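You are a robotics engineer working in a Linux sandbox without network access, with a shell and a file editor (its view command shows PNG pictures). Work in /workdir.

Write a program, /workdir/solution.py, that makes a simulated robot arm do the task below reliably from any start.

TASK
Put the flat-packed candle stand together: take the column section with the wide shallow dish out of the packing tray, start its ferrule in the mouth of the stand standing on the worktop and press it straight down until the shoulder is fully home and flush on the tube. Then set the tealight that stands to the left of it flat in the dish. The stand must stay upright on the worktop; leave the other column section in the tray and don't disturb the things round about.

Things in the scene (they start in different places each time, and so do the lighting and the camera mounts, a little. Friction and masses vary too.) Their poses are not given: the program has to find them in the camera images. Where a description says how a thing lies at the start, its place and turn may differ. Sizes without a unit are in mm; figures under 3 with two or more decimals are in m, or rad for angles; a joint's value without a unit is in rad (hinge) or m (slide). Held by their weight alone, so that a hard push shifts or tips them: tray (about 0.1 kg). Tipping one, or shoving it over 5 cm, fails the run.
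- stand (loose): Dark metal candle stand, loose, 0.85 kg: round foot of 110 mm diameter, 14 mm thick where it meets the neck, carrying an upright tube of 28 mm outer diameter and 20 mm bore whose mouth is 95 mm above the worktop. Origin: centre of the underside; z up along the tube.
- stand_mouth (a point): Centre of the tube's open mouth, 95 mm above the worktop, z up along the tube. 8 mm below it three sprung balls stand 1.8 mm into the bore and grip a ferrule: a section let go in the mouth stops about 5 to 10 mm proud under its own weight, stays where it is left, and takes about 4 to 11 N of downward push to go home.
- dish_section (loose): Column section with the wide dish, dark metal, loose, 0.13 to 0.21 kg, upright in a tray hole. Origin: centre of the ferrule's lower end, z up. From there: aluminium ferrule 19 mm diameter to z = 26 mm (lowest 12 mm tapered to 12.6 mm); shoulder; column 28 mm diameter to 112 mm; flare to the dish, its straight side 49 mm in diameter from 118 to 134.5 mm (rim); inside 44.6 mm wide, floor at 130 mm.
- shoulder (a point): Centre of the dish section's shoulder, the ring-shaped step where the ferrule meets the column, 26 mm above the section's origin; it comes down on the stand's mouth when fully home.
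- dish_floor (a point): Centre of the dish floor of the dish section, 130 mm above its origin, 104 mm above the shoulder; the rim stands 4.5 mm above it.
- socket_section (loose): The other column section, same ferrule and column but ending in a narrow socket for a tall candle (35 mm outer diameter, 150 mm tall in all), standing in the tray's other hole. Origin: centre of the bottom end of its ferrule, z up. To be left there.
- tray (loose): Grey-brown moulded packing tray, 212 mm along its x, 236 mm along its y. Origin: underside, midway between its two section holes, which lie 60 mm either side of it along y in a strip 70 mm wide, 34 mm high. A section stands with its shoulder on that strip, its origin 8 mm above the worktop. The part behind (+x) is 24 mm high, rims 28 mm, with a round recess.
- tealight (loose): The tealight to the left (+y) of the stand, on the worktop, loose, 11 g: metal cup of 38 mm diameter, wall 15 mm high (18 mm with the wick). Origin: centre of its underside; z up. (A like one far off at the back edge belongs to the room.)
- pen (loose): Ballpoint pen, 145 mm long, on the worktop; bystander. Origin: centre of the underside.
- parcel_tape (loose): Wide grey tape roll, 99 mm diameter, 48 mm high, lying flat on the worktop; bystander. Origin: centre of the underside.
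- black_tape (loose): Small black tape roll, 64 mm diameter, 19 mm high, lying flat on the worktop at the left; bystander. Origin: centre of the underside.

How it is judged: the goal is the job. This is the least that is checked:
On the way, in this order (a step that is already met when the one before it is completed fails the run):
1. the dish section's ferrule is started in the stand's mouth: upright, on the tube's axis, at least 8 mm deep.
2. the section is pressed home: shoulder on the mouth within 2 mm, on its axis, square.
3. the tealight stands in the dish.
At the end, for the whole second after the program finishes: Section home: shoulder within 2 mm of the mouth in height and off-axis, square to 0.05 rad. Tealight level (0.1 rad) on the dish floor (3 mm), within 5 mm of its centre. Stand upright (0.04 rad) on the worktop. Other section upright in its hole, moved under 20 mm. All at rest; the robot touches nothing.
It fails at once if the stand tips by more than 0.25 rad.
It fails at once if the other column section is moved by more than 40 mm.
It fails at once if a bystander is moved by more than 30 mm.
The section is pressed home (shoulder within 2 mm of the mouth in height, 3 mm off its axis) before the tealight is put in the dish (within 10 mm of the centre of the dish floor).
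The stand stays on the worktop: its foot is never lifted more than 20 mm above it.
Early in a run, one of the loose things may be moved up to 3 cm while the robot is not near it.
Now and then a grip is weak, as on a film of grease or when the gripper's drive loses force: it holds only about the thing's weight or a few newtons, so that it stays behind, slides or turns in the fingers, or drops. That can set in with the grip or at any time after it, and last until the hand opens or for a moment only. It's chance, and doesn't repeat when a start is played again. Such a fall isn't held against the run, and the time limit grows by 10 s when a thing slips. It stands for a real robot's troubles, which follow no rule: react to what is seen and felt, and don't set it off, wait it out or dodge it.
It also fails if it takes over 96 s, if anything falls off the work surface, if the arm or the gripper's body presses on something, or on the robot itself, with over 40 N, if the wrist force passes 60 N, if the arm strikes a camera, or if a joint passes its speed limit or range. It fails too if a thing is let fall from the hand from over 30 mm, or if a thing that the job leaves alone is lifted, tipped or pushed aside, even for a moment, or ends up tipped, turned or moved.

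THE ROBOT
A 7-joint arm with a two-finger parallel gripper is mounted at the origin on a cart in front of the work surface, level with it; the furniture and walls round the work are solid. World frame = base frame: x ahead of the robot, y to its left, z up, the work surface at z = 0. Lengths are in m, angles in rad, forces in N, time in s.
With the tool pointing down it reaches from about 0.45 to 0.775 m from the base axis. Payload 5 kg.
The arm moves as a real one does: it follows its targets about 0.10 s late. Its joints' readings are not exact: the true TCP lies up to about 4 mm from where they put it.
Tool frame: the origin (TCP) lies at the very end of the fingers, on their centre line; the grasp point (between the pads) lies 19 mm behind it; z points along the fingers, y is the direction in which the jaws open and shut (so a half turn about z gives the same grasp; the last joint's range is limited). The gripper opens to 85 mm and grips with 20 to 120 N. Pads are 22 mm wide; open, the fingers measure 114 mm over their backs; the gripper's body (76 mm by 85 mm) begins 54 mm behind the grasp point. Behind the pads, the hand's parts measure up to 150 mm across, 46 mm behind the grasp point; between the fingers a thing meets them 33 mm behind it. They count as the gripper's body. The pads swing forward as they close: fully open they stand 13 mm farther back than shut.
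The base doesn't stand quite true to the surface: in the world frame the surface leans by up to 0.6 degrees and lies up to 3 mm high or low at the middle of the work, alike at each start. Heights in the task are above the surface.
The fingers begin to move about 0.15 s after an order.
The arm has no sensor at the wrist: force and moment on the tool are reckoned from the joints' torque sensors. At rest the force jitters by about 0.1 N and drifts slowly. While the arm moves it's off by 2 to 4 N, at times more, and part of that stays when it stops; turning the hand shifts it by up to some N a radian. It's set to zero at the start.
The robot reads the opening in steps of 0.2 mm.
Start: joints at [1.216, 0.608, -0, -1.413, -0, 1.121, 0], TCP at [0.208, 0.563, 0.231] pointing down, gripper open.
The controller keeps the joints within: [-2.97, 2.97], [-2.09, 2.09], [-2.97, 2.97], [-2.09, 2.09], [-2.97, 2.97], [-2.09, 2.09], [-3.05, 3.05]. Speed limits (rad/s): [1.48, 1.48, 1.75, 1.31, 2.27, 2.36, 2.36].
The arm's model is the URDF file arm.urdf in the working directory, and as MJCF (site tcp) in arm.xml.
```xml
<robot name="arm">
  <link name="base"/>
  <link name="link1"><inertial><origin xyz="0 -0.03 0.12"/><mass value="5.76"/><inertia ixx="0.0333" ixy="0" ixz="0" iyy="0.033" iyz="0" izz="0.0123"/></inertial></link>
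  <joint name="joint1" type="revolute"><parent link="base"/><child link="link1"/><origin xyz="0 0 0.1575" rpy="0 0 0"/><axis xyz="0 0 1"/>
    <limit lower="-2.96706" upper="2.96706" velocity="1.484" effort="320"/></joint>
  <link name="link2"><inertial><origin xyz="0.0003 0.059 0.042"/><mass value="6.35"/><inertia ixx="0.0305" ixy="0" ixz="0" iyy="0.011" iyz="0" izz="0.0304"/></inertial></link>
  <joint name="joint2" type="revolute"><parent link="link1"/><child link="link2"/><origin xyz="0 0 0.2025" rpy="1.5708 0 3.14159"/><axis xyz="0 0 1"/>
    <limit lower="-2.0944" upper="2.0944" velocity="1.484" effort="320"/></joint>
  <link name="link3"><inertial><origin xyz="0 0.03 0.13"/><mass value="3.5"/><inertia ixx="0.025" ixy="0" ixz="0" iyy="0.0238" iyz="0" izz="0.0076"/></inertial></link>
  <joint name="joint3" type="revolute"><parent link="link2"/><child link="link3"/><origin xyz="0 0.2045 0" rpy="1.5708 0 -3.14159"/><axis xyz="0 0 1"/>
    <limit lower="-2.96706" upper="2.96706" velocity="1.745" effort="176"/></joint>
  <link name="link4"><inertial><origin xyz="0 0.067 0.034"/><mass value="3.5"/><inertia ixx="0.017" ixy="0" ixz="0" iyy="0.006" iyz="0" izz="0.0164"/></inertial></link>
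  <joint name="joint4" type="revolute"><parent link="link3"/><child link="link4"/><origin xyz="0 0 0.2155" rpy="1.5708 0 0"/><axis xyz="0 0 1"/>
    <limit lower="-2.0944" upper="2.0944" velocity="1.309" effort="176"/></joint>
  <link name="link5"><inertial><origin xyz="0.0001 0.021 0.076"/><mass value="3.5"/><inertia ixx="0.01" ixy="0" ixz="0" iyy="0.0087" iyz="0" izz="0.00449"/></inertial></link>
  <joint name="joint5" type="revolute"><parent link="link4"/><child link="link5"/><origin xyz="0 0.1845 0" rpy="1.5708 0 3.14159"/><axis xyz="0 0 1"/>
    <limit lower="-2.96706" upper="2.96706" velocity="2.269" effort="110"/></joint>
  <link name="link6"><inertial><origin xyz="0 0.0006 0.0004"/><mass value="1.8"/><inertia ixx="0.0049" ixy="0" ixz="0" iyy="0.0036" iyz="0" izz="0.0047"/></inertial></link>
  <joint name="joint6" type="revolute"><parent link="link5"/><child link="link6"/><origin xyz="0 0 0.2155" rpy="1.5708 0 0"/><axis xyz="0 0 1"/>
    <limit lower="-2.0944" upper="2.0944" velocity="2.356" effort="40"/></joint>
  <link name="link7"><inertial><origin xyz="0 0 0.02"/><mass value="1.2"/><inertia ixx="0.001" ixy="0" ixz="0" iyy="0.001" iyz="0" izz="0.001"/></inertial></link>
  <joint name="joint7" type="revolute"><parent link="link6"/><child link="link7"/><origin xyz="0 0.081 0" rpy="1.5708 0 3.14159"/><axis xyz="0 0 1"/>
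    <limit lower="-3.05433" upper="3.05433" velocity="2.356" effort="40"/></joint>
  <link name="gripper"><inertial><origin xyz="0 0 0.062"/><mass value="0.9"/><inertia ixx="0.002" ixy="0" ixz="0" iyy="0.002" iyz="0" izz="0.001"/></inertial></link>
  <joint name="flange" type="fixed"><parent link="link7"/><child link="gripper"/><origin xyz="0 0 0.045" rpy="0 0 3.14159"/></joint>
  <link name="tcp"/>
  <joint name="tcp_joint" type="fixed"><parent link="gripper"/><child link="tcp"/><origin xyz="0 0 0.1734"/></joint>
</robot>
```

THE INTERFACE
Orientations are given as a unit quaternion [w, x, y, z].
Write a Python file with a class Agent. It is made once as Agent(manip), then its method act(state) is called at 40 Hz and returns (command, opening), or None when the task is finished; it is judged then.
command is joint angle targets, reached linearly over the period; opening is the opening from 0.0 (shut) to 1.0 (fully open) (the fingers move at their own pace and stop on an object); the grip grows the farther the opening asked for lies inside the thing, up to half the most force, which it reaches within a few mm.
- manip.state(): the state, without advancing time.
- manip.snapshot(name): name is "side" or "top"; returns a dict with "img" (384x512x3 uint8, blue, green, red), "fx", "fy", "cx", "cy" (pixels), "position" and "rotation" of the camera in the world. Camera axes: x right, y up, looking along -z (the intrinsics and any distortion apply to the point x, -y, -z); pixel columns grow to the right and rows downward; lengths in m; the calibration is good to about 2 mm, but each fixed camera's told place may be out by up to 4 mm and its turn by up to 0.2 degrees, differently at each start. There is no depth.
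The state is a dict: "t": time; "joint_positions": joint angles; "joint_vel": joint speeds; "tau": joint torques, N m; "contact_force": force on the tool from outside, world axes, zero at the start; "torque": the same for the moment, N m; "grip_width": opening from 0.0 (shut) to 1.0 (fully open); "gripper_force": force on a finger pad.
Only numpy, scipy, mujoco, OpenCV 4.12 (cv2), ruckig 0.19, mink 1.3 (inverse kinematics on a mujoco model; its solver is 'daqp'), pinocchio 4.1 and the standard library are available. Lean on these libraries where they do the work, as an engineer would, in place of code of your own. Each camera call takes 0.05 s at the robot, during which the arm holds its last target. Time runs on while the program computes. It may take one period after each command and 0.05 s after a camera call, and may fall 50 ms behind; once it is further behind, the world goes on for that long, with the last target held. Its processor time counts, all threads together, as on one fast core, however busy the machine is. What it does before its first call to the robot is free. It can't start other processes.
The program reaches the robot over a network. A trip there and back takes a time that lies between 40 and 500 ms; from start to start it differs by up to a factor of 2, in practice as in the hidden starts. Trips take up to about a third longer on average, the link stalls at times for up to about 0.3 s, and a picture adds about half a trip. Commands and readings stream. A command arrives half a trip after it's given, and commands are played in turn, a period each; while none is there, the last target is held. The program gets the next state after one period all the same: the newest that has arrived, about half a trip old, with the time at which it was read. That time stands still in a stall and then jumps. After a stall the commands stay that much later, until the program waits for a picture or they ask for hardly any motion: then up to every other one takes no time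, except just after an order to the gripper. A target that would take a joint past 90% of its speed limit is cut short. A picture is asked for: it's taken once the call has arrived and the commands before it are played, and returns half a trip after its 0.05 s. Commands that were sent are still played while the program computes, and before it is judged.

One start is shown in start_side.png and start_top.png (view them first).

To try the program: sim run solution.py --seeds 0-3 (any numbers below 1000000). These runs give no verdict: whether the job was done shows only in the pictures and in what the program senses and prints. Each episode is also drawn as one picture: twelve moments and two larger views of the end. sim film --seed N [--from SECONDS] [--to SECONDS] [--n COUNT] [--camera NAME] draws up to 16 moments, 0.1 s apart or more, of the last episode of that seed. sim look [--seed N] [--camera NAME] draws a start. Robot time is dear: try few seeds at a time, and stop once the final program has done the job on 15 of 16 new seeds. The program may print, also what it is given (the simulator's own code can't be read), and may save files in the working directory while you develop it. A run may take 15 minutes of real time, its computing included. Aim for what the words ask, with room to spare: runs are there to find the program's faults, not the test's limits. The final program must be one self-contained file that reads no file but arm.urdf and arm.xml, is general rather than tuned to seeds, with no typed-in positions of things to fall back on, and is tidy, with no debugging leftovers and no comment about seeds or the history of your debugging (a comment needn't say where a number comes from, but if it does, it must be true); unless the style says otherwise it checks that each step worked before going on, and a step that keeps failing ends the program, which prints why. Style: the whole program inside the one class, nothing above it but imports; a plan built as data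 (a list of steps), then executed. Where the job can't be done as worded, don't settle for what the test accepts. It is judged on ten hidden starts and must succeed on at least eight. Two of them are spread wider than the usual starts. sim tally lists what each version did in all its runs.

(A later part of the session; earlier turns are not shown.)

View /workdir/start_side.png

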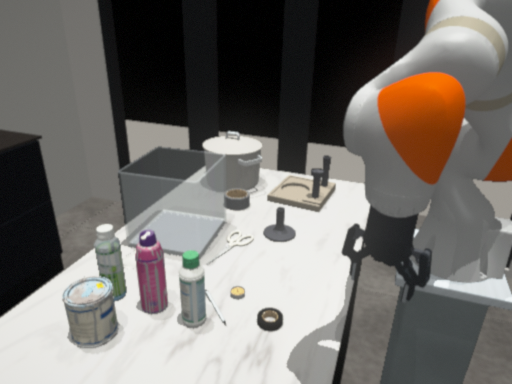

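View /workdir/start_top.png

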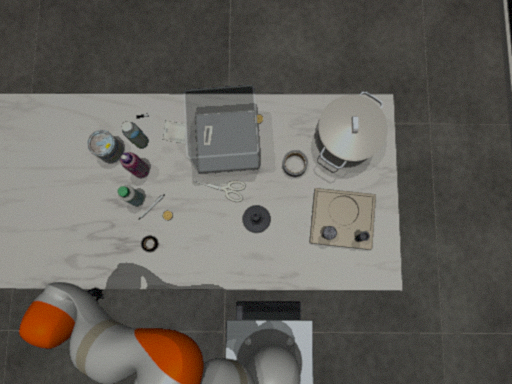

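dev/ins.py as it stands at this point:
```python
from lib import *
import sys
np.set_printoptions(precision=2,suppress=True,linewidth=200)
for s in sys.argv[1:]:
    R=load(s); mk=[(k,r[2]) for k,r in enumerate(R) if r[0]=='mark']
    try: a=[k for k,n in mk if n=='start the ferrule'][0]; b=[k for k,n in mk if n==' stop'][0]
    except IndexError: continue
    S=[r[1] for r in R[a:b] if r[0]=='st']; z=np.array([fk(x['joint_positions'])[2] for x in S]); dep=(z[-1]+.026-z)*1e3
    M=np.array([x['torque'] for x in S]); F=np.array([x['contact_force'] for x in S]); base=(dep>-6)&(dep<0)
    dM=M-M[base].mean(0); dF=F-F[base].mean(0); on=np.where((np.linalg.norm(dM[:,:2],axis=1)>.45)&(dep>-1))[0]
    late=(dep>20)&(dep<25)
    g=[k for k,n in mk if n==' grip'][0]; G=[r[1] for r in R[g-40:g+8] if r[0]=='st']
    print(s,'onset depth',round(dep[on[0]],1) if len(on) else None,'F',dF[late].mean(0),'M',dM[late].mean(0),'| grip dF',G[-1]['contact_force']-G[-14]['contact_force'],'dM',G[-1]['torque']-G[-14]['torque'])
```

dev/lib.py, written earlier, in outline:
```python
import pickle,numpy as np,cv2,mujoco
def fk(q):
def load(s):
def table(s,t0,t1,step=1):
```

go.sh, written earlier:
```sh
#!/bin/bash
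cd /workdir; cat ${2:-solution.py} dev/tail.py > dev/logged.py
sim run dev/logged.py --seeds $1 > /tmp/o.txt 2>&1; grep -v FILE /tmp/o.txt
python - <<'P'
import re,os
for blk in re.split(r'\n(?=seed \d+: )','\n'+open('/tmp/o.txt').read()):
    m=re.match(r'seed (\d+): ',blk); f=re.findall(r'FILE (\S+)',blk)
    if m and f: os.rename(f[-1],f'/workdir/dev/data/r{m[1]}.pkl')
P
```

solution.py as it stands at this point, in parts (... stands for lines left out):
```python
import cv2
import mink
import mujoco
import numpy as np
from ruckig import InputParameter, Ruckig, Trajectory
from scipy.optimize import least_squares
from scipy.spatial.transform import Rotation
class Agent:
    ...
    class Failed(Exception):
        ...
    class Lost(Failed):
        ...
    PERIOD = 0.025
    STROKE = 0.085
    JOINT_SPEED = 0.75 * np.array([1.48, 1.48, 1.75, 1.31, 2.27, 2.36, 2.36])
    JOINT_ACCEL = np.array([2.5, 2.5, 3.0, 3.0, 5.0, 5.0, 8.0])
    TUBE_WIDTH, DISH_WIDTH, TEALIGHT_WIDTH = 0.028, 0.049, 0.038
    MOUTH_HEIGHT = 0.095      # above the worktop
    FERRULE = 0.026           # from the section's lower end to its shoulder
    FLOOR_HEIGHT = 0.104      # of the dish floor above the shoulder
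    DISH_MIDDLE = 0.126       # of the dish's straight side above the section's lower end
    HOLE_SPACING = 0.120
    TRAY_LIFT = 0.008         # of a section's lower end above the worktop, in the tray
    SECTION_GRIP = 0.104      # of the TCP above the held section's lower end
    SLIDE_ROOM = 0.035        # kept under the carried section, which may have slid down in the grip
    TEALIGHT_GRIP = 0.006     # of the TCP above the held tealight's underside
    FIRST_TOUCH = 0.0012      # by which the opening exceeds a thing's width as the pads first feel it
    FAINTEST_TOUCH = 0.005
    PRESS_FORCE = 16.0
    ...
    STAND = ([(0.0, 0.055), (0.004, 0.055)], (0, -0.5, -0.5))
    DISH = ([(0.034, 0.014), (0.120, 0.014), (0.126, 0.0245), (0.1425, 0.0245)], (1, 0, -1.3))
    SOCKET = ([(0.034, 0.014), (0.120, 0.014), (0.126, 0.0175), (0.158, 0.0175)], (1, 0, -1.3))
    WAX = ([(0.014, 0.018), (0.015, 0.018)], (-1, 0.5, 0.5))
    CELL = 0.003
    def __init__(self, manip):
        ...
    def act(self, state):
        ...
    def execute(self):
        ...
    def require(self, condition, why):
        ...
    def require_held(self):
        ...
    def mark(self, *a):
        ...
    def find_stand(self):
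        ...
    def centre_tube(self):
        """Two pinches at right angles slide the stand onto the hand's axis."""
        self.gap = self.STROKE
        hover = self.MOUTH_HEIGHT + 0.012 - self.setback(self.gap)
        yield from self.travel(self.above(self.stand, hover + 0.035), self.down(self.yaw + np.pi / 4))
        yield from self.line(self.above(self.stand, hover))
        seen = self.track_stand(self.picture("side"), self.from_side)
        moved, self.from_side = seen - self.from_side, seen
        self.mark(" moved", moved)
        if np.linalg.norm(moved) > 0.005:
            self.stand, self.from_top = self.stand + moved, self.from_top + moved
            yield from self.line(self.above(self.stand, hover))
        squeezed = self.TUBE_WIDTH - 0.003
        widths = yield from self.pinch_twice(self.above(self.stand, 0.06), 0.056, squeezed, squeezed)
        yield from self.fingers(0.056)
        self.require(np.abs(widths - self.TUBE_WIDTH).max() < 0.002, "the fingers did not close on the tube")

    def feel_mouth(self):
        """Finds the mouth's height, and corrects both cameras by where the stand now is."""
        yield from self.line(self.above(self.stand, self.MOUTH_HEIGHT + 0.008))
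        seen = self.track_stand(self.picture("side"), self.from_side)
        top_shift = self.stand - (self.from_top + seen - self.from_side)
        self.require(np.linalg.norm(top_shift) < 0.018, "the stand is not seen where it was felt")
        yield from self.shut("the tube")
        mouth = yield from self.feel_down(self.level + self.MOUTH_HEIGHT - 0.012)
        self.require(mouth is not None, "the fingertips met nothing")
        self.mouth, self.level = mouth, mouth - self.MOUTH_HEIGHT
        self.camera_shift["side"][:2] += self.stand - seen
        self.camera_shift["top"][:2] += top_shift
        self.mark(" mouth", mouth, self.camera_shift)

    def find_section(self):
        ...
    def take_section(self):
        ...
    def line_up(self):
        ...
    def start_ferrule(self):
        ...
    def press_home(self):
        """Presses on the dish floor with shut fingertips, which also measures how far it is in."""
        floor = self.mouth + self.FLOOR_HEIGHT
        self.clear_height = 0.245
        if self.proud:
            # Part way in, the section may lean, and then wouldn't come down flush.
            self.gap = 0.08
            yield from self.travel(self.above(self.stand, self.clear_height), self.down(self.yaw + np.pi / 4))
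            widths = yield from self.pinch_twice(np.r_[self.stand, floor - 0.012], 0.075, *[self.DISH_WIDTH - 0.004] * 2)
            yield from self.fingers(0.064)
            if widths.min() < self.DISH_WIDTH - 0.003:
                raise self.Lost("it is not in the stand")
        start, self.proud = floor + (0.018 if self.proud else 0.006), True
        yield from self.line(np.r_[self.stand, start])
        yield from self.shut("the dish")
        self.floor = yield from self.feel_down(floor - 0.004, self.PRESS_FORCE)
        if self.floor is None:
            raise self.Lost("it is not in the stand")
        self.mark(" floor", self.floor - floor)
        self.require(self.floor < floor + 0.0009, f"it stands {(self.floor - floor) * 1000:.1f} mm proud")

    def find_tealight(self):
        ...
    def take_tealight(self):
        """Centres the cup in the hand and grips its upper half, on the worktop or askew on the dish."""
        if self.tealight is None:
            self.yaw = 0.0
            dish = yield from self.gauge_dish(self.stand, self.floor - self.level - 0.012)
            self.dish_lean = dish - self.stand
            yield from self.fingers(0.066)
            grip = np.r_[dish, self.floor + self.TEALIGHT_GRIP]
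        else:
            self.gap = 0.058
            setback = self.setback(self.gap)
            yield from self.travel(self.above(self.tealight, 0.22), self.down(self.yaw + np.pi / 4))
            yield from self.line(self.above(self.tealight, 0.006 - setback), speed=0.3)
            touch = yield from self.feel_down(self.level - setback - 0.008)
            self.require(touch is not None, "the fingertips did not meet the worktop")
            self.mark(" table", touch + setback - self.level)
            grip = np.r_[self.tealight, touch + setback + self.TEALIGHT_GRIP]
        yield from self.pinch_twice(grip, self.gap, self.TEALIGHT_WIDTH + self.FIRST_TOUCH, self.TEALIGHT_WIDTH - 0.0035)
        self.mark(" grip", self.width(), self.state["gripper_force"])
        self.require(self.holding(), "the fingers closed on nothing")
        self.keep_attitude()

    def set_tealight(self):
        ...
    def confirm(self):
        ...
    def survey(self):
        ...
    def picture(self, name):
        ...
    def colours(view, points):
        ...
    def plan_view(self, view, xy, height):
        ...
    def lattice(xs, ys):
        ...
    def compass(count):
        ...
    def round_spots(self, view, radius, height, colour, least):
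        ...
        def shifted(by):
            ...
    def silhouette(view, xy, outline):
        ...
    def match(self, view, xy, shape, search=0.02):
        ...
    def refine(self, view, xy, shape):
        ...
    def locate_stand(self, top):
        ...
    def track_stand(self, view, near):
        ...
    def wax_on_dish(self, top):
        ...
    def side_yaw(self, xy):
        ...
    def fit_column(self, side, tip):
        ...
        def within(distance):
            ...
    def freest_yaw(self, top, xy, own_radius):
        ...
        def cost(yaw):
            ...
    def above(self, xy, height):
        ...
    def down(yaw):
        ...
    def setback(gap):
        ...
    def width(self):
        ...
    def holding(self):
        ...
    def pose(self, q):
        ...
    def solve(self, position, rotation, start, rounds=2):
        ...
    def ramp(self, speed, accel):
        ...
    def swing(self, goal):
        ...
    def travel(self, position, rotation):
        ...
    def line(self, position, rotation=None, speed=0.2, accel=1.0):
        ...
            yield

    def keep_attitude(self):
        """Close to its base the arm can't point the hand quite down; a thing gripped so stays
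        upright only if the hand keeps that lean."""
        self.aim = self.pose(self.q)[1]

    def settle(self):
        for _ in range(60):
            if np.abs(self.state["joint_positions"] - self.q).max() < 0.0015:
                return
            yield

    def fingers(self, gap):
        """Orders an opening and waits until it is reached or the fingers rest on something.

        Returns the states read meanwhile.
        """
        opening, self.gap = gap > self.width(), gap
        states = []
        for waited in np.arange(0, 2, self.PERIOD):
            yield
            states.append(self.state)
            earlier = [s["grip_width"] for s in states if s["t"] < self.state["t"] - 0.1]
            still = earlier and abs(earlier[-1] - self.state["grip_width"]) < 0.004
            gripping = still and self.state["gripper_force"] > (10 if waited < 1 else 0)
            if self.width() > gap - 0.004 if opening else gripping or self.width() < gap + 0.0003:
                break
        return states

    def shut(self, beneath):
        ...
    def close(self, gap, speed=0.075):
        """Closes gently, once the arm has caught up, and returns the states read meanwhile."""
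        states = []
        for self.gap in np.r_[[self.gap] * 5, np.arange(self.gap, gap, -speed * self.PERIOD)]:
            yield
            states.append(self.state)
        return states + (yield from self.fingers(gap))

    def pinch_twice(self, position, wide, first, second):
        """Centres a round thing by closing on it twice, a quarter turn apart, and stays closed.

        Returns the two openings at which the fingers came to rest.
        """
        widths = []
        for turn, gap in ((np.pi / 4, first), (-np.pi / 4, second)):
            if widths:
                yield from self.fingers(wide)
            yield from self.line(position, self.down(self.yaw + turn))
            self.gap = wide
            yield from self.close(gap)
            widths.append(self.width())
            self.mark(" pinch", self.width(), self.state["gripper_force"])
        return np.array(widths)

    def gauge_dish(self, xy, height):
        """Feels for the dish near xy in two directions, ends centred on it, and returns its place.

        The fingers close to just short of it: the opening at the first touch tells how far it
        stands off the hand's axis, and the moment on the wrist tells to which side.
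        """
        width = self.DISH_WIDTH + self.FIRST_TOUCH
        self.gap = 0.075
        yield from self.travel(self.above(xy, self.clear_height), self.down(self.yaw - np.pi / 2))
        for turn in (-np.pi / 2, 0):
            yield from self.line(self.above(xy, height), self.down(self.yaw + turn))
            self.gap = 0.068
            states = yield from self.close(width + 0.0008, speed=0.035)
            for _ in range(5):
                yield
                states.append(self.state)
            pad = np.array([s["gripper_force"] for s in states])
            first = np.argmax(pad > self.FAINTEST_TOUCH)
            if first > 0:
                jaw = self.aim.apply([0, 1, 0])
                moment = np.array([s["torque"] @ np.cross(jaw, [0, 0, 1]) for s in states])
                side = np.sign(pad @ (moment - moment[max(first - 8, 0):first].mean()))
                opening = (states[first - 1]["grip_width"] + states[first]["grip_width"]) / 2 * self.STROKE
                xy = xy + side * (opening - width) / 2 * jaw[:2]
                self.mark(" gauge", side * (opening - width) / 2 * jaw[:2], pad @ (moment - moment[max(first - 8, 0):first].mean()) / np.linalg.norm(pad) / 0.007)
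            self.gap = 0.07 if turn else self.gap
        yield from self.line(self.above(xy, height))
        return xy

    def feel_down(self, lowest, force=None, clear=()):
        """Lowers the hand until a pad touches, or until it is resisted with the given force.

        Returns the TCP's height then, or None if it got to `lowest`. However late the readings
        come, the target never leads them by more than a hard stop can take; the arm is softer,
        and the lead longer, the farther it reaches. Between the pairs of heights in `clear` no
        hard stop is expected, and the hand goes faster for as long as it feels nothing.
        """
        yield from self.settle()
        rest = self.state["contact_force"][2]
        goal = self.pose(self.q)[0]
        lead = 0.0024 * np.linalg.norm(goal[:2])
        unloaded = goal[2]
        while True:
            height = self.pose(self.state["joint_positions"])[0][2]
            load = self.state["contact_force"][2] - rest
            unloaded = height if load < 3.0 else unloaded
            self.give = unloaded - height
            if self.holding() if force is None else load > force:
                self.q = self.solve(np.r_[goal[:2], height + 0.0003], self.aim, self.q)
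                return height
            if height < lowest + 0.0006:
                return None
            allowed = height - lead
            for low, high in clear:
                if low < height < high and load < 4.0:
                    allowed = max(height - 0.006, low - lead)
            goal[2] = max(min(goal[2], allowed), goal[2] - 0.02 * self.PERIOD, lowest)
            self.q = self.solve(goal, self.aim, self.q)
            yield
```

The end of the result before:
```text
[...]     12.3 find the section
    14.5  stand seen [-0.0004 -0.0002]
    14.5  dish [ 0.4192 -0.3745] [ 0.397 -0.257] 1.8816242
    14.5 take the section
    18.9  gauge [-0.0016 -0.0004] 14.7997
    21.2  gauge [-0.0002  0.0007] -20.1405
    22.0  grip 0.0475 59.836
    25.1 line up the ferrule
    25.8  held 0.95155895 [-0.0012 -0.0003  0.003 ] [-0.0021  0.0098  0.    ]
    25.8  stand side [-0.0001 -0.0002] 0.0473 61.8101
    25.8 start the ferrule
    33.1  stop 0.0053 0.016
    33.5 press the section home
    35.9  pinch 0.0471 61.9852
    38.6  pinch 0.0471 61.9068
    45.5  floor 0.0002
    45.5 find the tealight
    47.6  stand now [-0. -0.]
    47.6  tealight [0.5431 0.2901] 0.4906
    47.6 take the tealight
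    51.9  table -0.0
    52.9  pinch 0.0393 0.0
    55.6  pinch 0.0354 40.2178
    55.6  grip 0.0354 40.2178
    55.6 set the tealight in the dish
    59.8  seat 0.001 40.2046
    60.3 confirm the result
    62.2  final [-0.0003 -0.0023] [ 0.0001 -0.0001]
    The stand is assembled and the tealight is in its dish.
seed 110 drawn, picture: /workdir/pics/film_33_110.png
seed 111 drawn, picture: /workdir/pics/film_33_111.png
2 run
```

```bash
cd /workdir/dev; python ins.py 110 111; python -c "
from lib import *
table(111,28.5,33.6,6); table(111,41,45.6,10)"
```

```text
110 onset depth 3.3 F [-2.95  8.71 11.79] M [2.13 1.14 0.14] | grip dF [-0.64  0.77 10.62] dM [0.35 0.26 0.03]
111 onset depth 9.1 F [-3.69  6.99  8.1 ] M [ 2.25  0.57 -0.03] | grip dF [-0.96  0.63 11.14] dM [ 0.21  0.14 -0.03]
28.63 z 194.46 cmd 193.36 F [-0.3 -2.2  0. ] M [16. -1.  1.] w 47.3/41 gf 61.8
28.78 z 193.87 cmd 192.77 F [-0.2 -2.1  1.3] M [34.  7.  2.] w 47.3/41 gf 61.9
28.93 z 193.32 cmd 192.22 F [-0.4 -1.1  2.5] M [53. 14.  1.] w 47.3/41 gf 62.0
29.08 z 192.76 cmd 191.37 F [-0.8 -0.2  4.5] M [80. 22.  0.] w 47.3/41 gf 62.1
29.23 z 192.20 cmd 189.87 F [-0.6  0.7  3.3] M [116.  36.   2.] w 47.3/41 gf 62.1
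29.38 z 191.48 cmd 187.37 F [-1.1  1.   4.7] M [137.  41.   2.] w 47.3/41 gf 62.1
29.53 z 189.59 cmd 187.37 F [-1.4  3.   6.1] M [159.  51.   2.] w 47.3/41 gf 62.2
29.68 z 187.61 cmd 186.50 F [-1.5  4.1  5.4] M [172.  55.   1.] w 47.3/41 gf 62.3
29.82 z 187.42 cmd 186.32 F [-1.7  4.5  6.3] M [172.  57.  -0.] w 47.3/41 gf 62.3
29.98 z 186.64 cmd 185.54 F [-1.6  5.1  6.9] M [193.  64.   1.] w 47.3/41 gf 62.4
30.13 z 186.30 cmd 185.20 F [-1.7  5.5  7.6] M [200.  67.   1.] w 47.3/41 gf 62.5
30.28 z 185.66 cmd 184.56 F [-2.1  5.1  7.2] M [201.  61.  -0.] w 47.3/41 gf 62.4
30.43 z 185.20 cmd 184.10 F [-2.4  4.8  7.4] M [207.  59.  -1.] w 47.3/41 gf 62.5
30.57 z 184.68 cmd 183.58 F [-2.5  4.8  7.9] M [216.  62.  -1.] w 47.3/41 gf 62.5
30.73 z 184.15 cmd 183.05 F [-2.5  4.2  7.7] M [213.  60.  -0.] w 47.3/41 gf 62.5
30.88 z 183.60 cmd 182.50 F [-1.9  3.1  6.1] M [200.  57.   0.] w 47.3/41 gf 62.3
31.03 z 183.05 cmd 181.95 F [-1.9  3.1  5.8] M [206.  57.   0.] w 47.3/41 gf 62.3
31.18 z 182.54 cmd 181.44 F [-1.8  3.1  5.4] M [207.  58.   1.] w 47.3/41 gf 62.3
31.33 z 181.97 cmd 180.87 F [-2.2  3.4  5.3] M [202.  55.   1.] w 47.3/41 gf 62.3
31.48 z 181.41 cmd 180.31 F [-2.4  3.3  5.4] M [205.  55.  -1.] w 47.3/41 gf 62.3
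31.63 z 180.85 cmd 179.75 F [-2.7  3.3  6.2] M [209.  54.   0.] w 47.3/41 gf 62.4
31.78 z 180.39 cmd 179.28 F [-2.8  4.5  8.4] M [237.  64.   0.] w 47.3/41 gf 62.6
31.93 z 179.87 cmd 178.77 F [-3.   5.6  9.5] M [239.  68.  -0.] w 47.3/41 gf 62.6
32.08 z 179.39 cmd 178.29 F [-3.6  5.8 10.2] M [246.  67.  -1.] w 47.3/41 gf 62.7
32.23 z 178.92 cmd 177.82 F [-2.8  6.1 10.8] M [252.  75.   1.] w 47.3/41 gf 62.7
32.38 z 178.43 cmd 177.33 F [-3.5  5.8 11.1] M [261.  70.  -1.] w 47.3/41 gf 62.8
32.52 z 178.00 cmd 176.90 F [-3.7  6.3 11.2] M [260.  68.  -2.] w 47.3/41 gf 62.8
32.67 z 177.53 cmd 176.42 F [-3.9  7.  12.1] M [265.  70.  -2.] w 47.3/41 gf 62.9
32.83 z 177.05 cmd 175.95 F [-3.7  7.2 12.7] M [278.  76.  -2.] w 47.3/41 gf 62.9
32.98 z 176.63 cmd 175.52 F [-4.2  8.1 14.9] M [302.  82.  -2.] w 47.3/41 gf 63.1
--  stop
33.12 z 176.24 cmd 176.59 F [-4.6  8.9 16.9] M [317.  88.  -3.] w 47.3/64 gf 63.3
33.28 z 175.82 cmd 176.59 F [-4.   8.6 16.5] M [318.  93.  -1.] w 47.3/64 gf 63.3
33.43 z 176.40 cmd 176.59 F [-1.7  1.5 -1.9] M [102.  26.  -0.] w 47.9/64 gf 33.2
-- press the section home
33.58 z 176.58 cmd 177.06 F [-0.3 -1.8  1.7] M [12. -1. -0.] w 63.9/80 gf 0.0
41.23 z 212.02 cmd 210.92 F [-1.8 -3.8  0.5] M [ 30. -15.   5.] w 0.0/0 gf 0.0
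41.48 z 211.10 cmd 210.00 F [-1.9 -3.6  0.6] M [ 30. -16.   6.] w 0.0/0 gf 0.0
41.73 z 210.18 cmd 209.08 F [-2.  -3.6  1.3] M [ 29. -14.   5.] w 0.0/0 gf 0.0
41.98 z 209.23 cmd 208.12 F [-1.5 -3.3  1.9] M [26. -8.  5.] w 0.0/0 gf 0.0
42.23 z 208.27 cmd 207.17 F [-1.9 -2.4  2.2] M [ 17. -12.   2.] w 0.0/0 gf 0.0
42.48 z 207.31 cmd 206.21 F [-1.8 -2.5  2.8] M [17. -9.  3.] w 0.0/0 gf 0.0
42.73 z 206.36 cmd 205.25 F [-1.8 -3.   3. ] M [20. -9.  4.] w 0.0/0 gf 0.0
42.98 z 205.39 cmd 204.29 F [-2.4 -3.1  3.2] M [ 22. -14.   3.] w 0.0/0 gf 0.0
43.23 z 204.45 cmd 203.35 F [-2.5 -3.   3.3] M [ 20. -14.   4.] w 0.0/0 gf 0.0
43.48 z 203.49 cmd 202.39 F [-3.  -3.4  2.7] M [ 25. -20.   3.] w 0.0/0 gf 0.0
43.73 z 202.57 cmd 201.47 F [-3.2 -2.6  5.5] M [ 23. -20.   2.] w 0.0/0 gf 1.4
43.98 z 201.81 cmd 200.71 F [-2.5 -2.6  9.7] M [ 28. -15.   2.] w -0.0/0 gf 3.9
44.23 z 201.06 cmd 199.96 F [-2.9 -2.5  9.7] M [ 28. -19.   3.] w -0.0/0 gf 3.8
44.48 z 200.31 cmd 199.21 F [-2.3 -2.4  9.6] M [ 27. -14.   3.] w -0.0/0 gf 4.0
44.73 z 199.55 cmd 198.44 F [-2.  -2.3  9.8] M [ 26. -11.   3.] w -0.0/0 gf 3.9
44.98 z 198.81 cmd 197.71 F [-2.  -2.4 10.1] M [ 28. -11.   3.] w -0.0/0 gf 4.0
45.23 z 198.06 cmd 196.96 F [-2.8 -2.5  9.5] M [ 29. -19.   3.] w -0.0/0 gf 4.0
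45.48 z 197.28 cmd 196.18 F [-2.4 -2.8  9.7] M [ 33. -15.   3.] w 0.0/0 gf 4.2
--  floor
-- find the tealight
```

```bash
cd /workdir/dev; cat > pin.py <<'E'
from lib import *
import sys
np.set_printoptions(precision=1,suppress=True,linewidth=200)
for s in sys.argv[1:]:
    R=load(s); print(s)
    for k,r in enumerate(R):
        if r[0]=='mark' and r[2]==' pinch':
            S=[x for x in R[k-32:k+6] if x[0]=='st']; g=np.array([x[1]['gripper_force'] for x in S]); i=np.argmax(g>.005)
            if i==0: continue
            F=np.array([x[1]['contact_force'] for x in S]); M=np.array([x[1]['torque'] for x in S]); q=S[-1][1]['joint_positions']
            print(f"  t {r[1]:.1f} first touch {S[i-1][1]['grip_width']*85:.1f}..{S[i][1]['grip_width']*85:.1f} dF1",F[i]-F[i-2],'dF end',F[-1]-F[i-2],'dM end',np.round((M[-1]-M[i-2])*100),'defl',np.round((fk(q)-fk(S[-8][2]))*1e3,2)*10)
E
python pin.py 111 110 109 101 105 102 C B
```

```text
111
  t 4.6 first touch 32.2..30.2 dF1 [-5.5  3.9  4.9] dF end [-8.7  5.6 14.1] dM end [ 97. 157.  -0.] defl [-4.7  3.2  0.9]
  t 7.4 first touch 34.3..32.6 dF1 [3.  6.1 4.3] dF end [4.1 6.1 5.1] dM end [118. -91.  -0.] defl [6.5 4.  2.4]
  t 35.9 first touch 49.2..47.3 dF1 [-1.   0.1  6.2] dF end [ 0.5 -0.3 -2.4] dM end [-11. -21.  -1.] defl [-0.1 -0.3 -0.5]
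  t 38.6 first touch 50.3..48.6 dF1 [-2.1 -0.2  3.1] dF end [ 0.2  0.5 -2.5] dM end [ 12. -13.  -0.] defl [-0.2  0.2 -0.4]
  t 55.6 first touch 47.3..44.7 dF1 [-0.   0.2  0.1] dF end [-2.3 -0.8  9.9] dM end [-20.  51.  -2.] defl [0.6 0.7 2.6]
110
  t 5.0 first touch 33.9..32.2 dF1 [-4.6  4.4  3.9] dF end [-3.8  4.6  4.8] dM end [62. 67.  8.] defl [-1.7  3.6  0.6]
  t 7.9 first touch 36.3..34.6 dF1 [8.4 6.8 4.7] dF end [3.2 4.1 7. ] dM end [102. -73.   1.] defl [6.  3.7 4.5]
  t 47.3 first touch 42.1..40.8 dF1 [-0.1  0.2  0.1] dF end [-2.2 -0.8  7.6] dM end [-8. 50. -2.] defl [-0.1  0.5  1.5]
109
  t 4.6 first touch 33.9..32.2 dF1 [ 1.8 -2.2  1.2] dF end [-0.8 -3.  10.1] dM end [-108.  -44.   12.] defl [ 5.  -3.2  4.2]
  t 7.4 first touch 37.8..35.9 dF1 [5.7 6.  5.2] dF end [3.3 4.8 6.3] dM end [ 95. -77.   4.] defl [6.2 3.7 3.8]
101
  t 11.5 first touch 32.0..30.0 dF1 [-0.1  0.   0. ] dF end [ 0.  -2.3  7.9] dM end [-78. -35.  -0.] defl [ 3.4 -1.5  2.1]
  t 14.2 first touch 29.6..27.9 dF1 [-6.5 -6.6 11.8] dF end [-4.5 -3.4  8.5] dM end [-68.  87.   3.] defl [-2.2 -2.3  0.8]
105
  t 4.5 first touch 37.8..35.9 dF1 [ 7.1 -5.5  4.8] dF end [ 1.5 -4.5 15.3] dM end [-127.  -49.    4.] defl [ 7.1 -1.7  4.4]
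  t 7.3 first touch 40.0..38.2 dF1 [-5.  -7.3  6.3] dF end [-6.5 -5.2 13.9] dM end [-111.  119.    4.] defl [-3.1 -3.3  1.3]
102
  t 5.3 first touch 30.7..29.6 dF1 [-0. -0. -0.] dF end [-0.1 -3.2  9.9] dM end [-102.  -35.   -2.] defl [ 3.7 -1.9  2.3]
  t 8.2 first touch 32.2..30.2 dF1 [-3.7 -5.7  4.4] dF end [-2.7 -3.7  3. ] dM end [-74.  67.   3.] defl [-2.9 -2.5 -0.3]
C
  t 4.8 first touch 30.7..28.5 dF1 [-7.1 -1.7  4.2] dF end [-7.3 -1.2 13.6] dM end [-24. 110.   7.] defl [-2.7 -0.8  1.7]
  t 7.7 first touch 30.7..28.5 dF1 [-2.1  5.7  3.8] dF end [-3.8  3.4  9.6] dM end [77. 62. 12.] defl [-0.6  2.9  1.7]
  t 31.8 first touch 70.2..68.0 dF1 [-0.2  0.2 -0.1] dF end [-0.4 -0.3 -1.1] dM end [  9. -10. -13.] defl [ 0.1 -0.2 -0.1]
  t 34.6 first touch 68.0..66.1 dF1 [0.2 0.1 0.3] dF end [ 0.2  0.1 -1. ] dM end [-10.   3.  -9.] defl [-0.4 -0.2 -0.4]
  t 44.2 first touch 60.5..59.0 dF1 [ 0.6 -0.4  0.1] dF end [-1.3 -1.1  5.8] dM end [17. 30. -5.] defl [ 0.8 -0.4  1.8]
  t 47.0 first touch 55.3..52.9 dF1 [-0.1 -0.1  0.1] dF end [-1.6 -0.5  7.5] dM end [ 2. 23. 11.] defl [ 0.9 -0.2  2.2]
  t 65.1 first touch 40.8..38.2 dF1 [0.1 0.  0. ] dF end [-2.1 -0.6 13.2] dM end [-15.  69.   9.] defl [0.5 0.4 2. ]
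  t 78.3 first touch 42.5..40.6 dF1 [ 0.  -0.1  0.2] dF end [ 0.1 -0.1  0.2] dM end [-1. -1.  2.] defl [ 0.1 -0.   0.1]
  t 81.1 first touch 38.9..36.9 dF1 [-0.5 -0.2  3.8] dF end [-1.1 -0.3  7.6] dM end [-10.   7.  -0.] defl [ 1.4 -0.3  2.4]
B
  t 4.5 first touch 38.9..36.3 dF1 [ 6.7 -5.3  4.7] dF end [ 1.4 -4.1 15.8] dM end [-123.  -64.   13.] defl [ 7.1 -1.7  4.3]
  t 7.3 first touch 40.8..38.2 dF1 [-5.6 -7.5  6.7] dF end [-6.9 -5.5 13.5] dM end [-104.  111.  -10.] defl [-2.9 -3.3  1.2]
  t 46.2 first touch 57.2..55.3 dF1 [ 0.1 -0.3  0.2] dF end [-1.3 -1.  13.2] dM end [  5.  48. -14.] defl [2.  0.4 3.4]
  t 49.1 first touch 57.2..55.3 dF1 [0.1 0.3 0.5] dF end [-1.3 -0.2  6.8] dM end [-9. 31.  4.] defl [0.6 0.1 1.6]
  t 66.2 first touch 38.2..36.5 dF1 [ 0.  -2.6 10.2] dF end [-1.8 -2.4 12.4] dM end [-62.  55.   7.] defl [ 0.8 -0.5  2.4]
  t 79.6 first touch 40.2..38.2 dF1 [0.1 0.  0.1] dF end [-1.2 -1.4  7.1] dM end [-26.  21.  -5.] defl [0.7 0.  1.7]
```

```bash
cd /workdir; python - <<'E'
s=open('solution.py').read()
def cut(a,b,new):
    global s
    i=s.index(a); j=s.index(b,i); s=s[:i]+new+s[j:]
def rep(a,b):
    global s
    assert a in s,a
    s=s.replace(a,b)
rep('"""Two pinches at right angles slide the stand onto the hand\'s axis."""','''"""Two pinches at right angles slide the stand onto the hand's axis.

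        It springs back a little after each, and the hand follows it by that much.
        """''')
cut("        squeezed = self.TUBE_WIDTH","    def feel_mouth",'''        for turn in (np.pi / 4, -np.pi / 4):
            yield from self.line(self.above(self.stand, 0.06), self.down(self.yaw + turn))
            self.gap = 0.056
            yield from self.close(self.TUBE_WIDTH - 0.003)
            width = self.width()
            self.mark(" pinch", width, self.state["gripper_force"])
            yield from self.fingers(0.038)
            self.require(abs(width - self.TUBE_WIDTH) < 0.002, "the fingers did not close on the tube")
            self.stand = self.stand + (yield from self.gauge(self.TUBE_WIDTH))
            self.gap = 0.056
            yield from self.pause(0.2)

''')
cut("    def gauge_dish(self","    def feel_down",'''    def gauge(self, diameter):
        """How far a round thing between the fingers stands off the hand's axis, along the jaws.

        The fingers close to just short of it: the opening at the first touch tells how far,
        and the moment on the wrist tells to which side.
        """
        width = diameter + self.FIRST_TOUCH
        states = yield from self.close(width + 0.0008, speed=0.033)
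        states += yield from self.pause(0.125)
        pad = np.array([s["gripper_force"] for s in states])
        first = np.argmax(pad > self.FAINTEST_TOUCH)
        if first == 0:
            return np.zeros(2)
        jaw = self.aim.apply([0, 1, 0])
        moment = np.array([s["torque"] @ np.cross(jaw, [0, 0, 1]) for s in states])
        side = np.sign(pad @ (moment - moment[max(first - 8, 0):first].mean()))
        opening = (states[first - 1]["grip_width"] + states[first]["grip_width"]) / 2 * self.STROKE
        self.mark(" gauge", side * (opening - width) / 2 * jaw[:2], pad @ (moment - moment[max(first - 8, 0):first].mean()) / np.linalg.norm(pad) / 0.007)
        return side * (opening - width) / 2 * jaw[:2]

    def gauge_dish(self, xy, height):
        """Gauges the dish near xy in two directions, ends centred on it, and returns its place."""
        self.gap = 0.075
        yield from self.travel(self.above(xy, self.clear_height), self.down(self.yaw - np.pi / 2))
        for turn in (-np.pi / 2, 0):
            yield from self.line(self.above(xy, height), self.down(self.yaw + turn))
            self.gap = 0.068
            xy = xy + (yield from self.gauge(self.DISH_WIDTH))
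            if turn:
                self.gap = 0.068
                yield from self.pause(0.15)
        yield from self.line(self.above(xy, height))
        return xy

''')
rep('''    def settle(self):''','''    def pause(self, seconds):
        """Holds the targets, and returns the states read meanwhile."""
        states = []
        for _ in range(round(seconds / self.PERIOD)):
            yield
            states.append(self.state)
        return states

    def settle(self):''')
rep('''        states = []
        for self.gap in np.r_[[self.gap] * 5, np.arange(self.gap, gap, -speed * self.PERIOD)]:
''','''        states = yield from self.pause(0.125)
        for self.gap in np.arange(self.gap, gap, -speed * self.PERIOD):
''')
cut("            # Part way in","        start, self.proud =",'''            # Part way in, the section may lean, and then wouldn't come down flush.
            yield from self.travel(self.above(self.stand, self.clear_height), self.down(self.yaw + np.pi / 4))
            yield from self.fingers(0.08)
            squeezed = self.DISH_WIDTH - 0.005
            yield from self.pinch_twice(np.r_[self.stand, floor - 0.012], 0.075, squeezed, squeezed)
            if not self.holding():
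                raise self.Lost("it is not in the stand")
            self.proud = (yield from self.feel_down(floor - 0.027, self.PRESS_FORCE)) is None
            yield from self.fingers(0.064)
''')
cut("    def pinch_twice","    def gauge(self",'''    def pinch_twice(self, position, wide, first, second):
        """Centres a light round thing by closing on it twice, a quarter turn apart, and stays closed."""
        yield from self.line(position, self.down(self.yaw + np.pi / 4))
        yield from self.close(first)
        yield from self.fingers(wide)
        yield from self.line(position, self.down(self.yaw - np.pi / 4))
        yield from self.close(second)

''')
rep("self.pinch_twice(grip, self.gap,","self.pinch_twice(grip, 0.054,")
open('solution.py','w').write(s)
E
dev/go.sh 109,110,111,112; cd dev; python ins.py 109 110 111 112
```

```text
seed 109: ran (56.53 s, 0.51 s of it while the program computed)
  peaks (forces smoothed over 0.04 s; joint_speed as a share of its limit): {'wrist_N': 30.56, 'joint_speed': 0.75}
  printed:
    0.0 find the stand
    0.0  stand [ 0.5956 -0.0147] [-0.0007 -0.0141] -0.0246
    0.0 centre the tube
    2.9  moved [ 0.0005 -0.0023]
    4.7  pinch 0.0268 58.2683
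    8.5  pinch 0.0268 58.1564
    10.1 feel the mouth
    13.7  mouth 0.0943 {'top': array([0.0037, 0.0054, 0.    ]), 'side': array([ 0.0025, -0.0064,  0.    ])}
    13.7 find the section
    16.0  stand seen [-0.0003  0.0003]
    16.0  dish [ 0.4171 -0.3165] [ 0.452 -0.202] 1.9370394
    16.0 take the section
    20.4  gauge [-0.0013 -0.0004] 18.472
    22.9  gauge [ 0.0003 -0.0009] 15.0072
    23.8  grip 0.0473 59.9905
    26.6 line up the ferrule
    27.2  held 0.92864865 [-0.0007 -0.0002 -0.    ] [ 0.003  -0.0095 -0.    ]
    27.2  stand side [0.0001 0.0015] 0.0473 61.8559
    27.2 start the ferrule
    33.9  stop 0.0002 0.0177
    34.3 press the section home
    37.0  floor -0.0
    37.0 find the tealight
    39.2  stand now [0.0003 0.    ]
    39.2  tealight [0.5047 0.2281] 0.4245
    39.2 take the tealight
    44.3  table -0.0015
    47.9  grip 0.0354 40.2451
    47.9 set the tealight in the dish
    52.0  seat 0.0008 40.2401
    52.4 confirm the result
    54.5  final [-0.0012  0.0013] [-0.     -0.0001]
    The stand is assembled and the tealight is in its dish.
seed 110: ran (66.38 s, 0.57 s of it while the program computed)
  peaks (forces smoothed over 0.04 s; joint_speed as a share of its limit): {'wrist_N': 29.96, 'joint_speed': 0.75}
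  printed:
    0.0 find the stand
    0.0  stand [ 0.6546 -0.0567] [-0.016   0.0204] -0.0863
    0.0 centre the tube
    3.0  moved [-0.     -0.0001]
    5.0  pinch 0.0268 58.6153
    6.3  gauge [-0.0007  0.0008] -304.9714
    8.9  pinch 0.0268 58.4502
    10.4 feel the mouth
    14.1  mouth 0.0952 {'top': array([ 0.0089, -0.0005,  0.    ]), 'side': array([-0.007,  0.02 ,  0.   ])}
    14.1 find the section
    16.4  stand seen [0.0001 0.001 ]
    16.4  dish [ 0.4565 -0.301 ] [ 0.4   -0.196] 1.8129927
    16.4 take the section
    20.9  gauge [-0.001  -0.0004] 17.0109
    24.3  grip 0.0473 59.8117
    26.7 line up the ferrule
    26.8  held 0.8121755 [-0.0033 -0.0012  0.001 ] [-0.007   0.0187  0.    ]
    26.8  stand side [ 0.0001 -0.    ] 0.0473 61.8687
    26.8 start the ferrule
    34.7  stop None 0.0184
    35.2 press the section home
    44.9  floor -0.0
    44.9 find the tealight
    47.0  stand now [-0.0002  0.0001]
    47.0  tealight [0.4478 0.3134] 1.396
    47.0 take the tealight
    52.9  table -0.0032
    56.7  grip 0.035 21.2779
    56.7 set the tealight in the dish
    61.4  seat 0.0009 21.3804
    62.0 confirm the result
    64.1  final [0.0004 0.0016] [-0.0001 -0.    ]
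    The stand is assembled and the tealight is in its dish.
seed 111: ran (65.48 s, 0.5 s of it while the program computed)
  peaks (forces smoothed over 0.04 s; joint_speed as a share of its limit): {'wrist_N': 29.92, 'joint_speed': 0.75}
  printed:
    0.0 find the stand
    0.0  stand [0.454  0.0589] [-0.0033  0.0047] 0.1291
    0.0 centre the tube
    2.8  moved [-0.0001 -0.0002]
    4.6  pinch 0.0268 58.0043
    6.0  gauge [-0.0009  0.0007] -361.1914
    8.5  pinch 0.0268 59.2605
    9.7  gauge [0.001  0.0013] -318.3114
    9.9 feel the mouth
    14.3  mouth 0.093 {'top': array([0.0023, 0.0015, 0.    ]), 'side': array([-0.001 ,  0.0064,  0.    ])}
    14.3 find the section
    16.4  stand seen [-0.0004 -0.0002]
    16.4  dish [ 0.4195 -0.3725] [ 0.397 -0.254] 1.8847144
    16.4 take the section
    20.9  gauge [-0.0021 -0.0005] 14.0473
    23.4  gauge [ 0.0002 -0.0011] 29.0085
    24.2  grip 0.0475 59.8388
    27.4 line up the ferrule
    28.0  held 0.95490587 [0.0012 0.0003 0.002 ] [ 0.0021 -0.0098 -0.    ]
    28.0  stand side [-0.     -0.0002] 0.0484 21.3331
    28.0 start the ferrule
    35.7  stop None 0.0026
    36.1 press the section home
    47.0  floor 0.0002
    47.0 find the tealight
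    49.0  stand now [ 0.0001 -0.0001]
    49.0  tealight [0.5433 0.2922] 0.4934
    49.0 take the tealight
    53.3  table -0.0
    56.9  grip 0.0354 40.1858
    56.9 set the tealight in the dish
    61.1  seat 0.0008 40.3068
    61.5 confirm the result
    63.5  final [ 0.0004 -0.0007] [0.0001 0.0001]
    The stand is assembled and the tealight is in its dish.
seed 112: ran (52.32 s, 0.42 s of it while the program computed)
  peaks (forces smoothed over 0.04 s; joint_speed as a share of its limit): {'wrist_N': 29.93, 'joint_speed': 0.75}
  printed:
    0.0 find the stand
    0.0  stand [0.5293 0.0277] [0.0021 0.0145] 0.0523
    0.0 centre the tube
    2.6  moved [-0.0005 -0.0013]
    4.3  pinch 0.0268 58.1002
    5.5  gauge [ 0.0004 -0.0003] 22.7
    7.9  pinch 0.0268 58.1838
    9.1  gauge [-0.0005 -0.0006] 150.5616
    9.3 feel the mouth
    12.9  mouth 0.0937 {'top': array([-0.0004, -0.0068,  0.    ]), 'side': array([0.0023, 0.009 , 0.    ])}
    12.9 find the section
    15.1  stand seen [-0.0004 -0.0007]
    15.1  dish [ 0.4968 -0.2409] [ 0.496 -0.361] 1.8385794
    15.1 take the section
    19.3  gauge [-0.0011 -0.0003] 26.101
    21.8  gauge [ 0.0002 -0.0009] 13.5203
    22.6  grip 0.0473 59.8925
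    24.8 line up the ferrule
    24.9  held 0.9423508 [-0.0017 -0.0005 -0.001 ] [-0.0078  0.029   0.    ]
    24.9  stand side [-0.      0.0003] 0.0473 61.808
    24.9 start the ferrule
    30.7  stop -0.0006 0.0131
    31.1 press the section home
    33.7  floor -0.0001
    33.7 find the tealight
    35.8  stand now [ 0.0001 -0.0001]
    35.8  tealight [0.5433 0.2987] 0.5027
    35.8 take the tealight
    40.3  table -0.0008
    43.9  grip 0.0352 34.9202
    43.9 set the tealight in the dish
    48.0  seat 0.0009 35.0042
    48.4 confirm the result
    50.4  final [-0.0006  0.0004] [0. 0.]
    The stand is assembled and the tealight is in its dish.
seed 109 drawn, picture: /workdir/pics/film_37_109.png
seed 110 drawn, picture: /workdir/pics/film_37_110.png
seed 111 drawn, picture: /workdir/pics/film_37_111.png
seed 112 drawn, picture: /workdir/pics/film_37_112.png
4 run
109 onset depth 8.3 F [-0.36  3.99  9.05] M [ 1.12  0.25 -0.08] | grip dF [-0.78  1.32  9.46] dM [0.27 0.23 0.03]
110 onset depth 9.2 F [ 0.03 -0.6   7.64] M [ 0.04  0.01 -0.04] | grip dF [ 0.89 -0.87  4.54] dM [0.13 0.13 0.01]
111 onset depth None F [ 0.24 -0.18  4.87] M [ 0.02  0.03 -0.02] | grip dF [-1.51  0.42 11.28] dM [ 0.19  0.1  -0.04]
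112 onset depth 10.9 F [-1.25  3.41  9.59] M [ 0.57  0.31 -0.21] | grip dF [-1.01  1.51  9.56] dM [ 0.32  0.2  -0.03]
```

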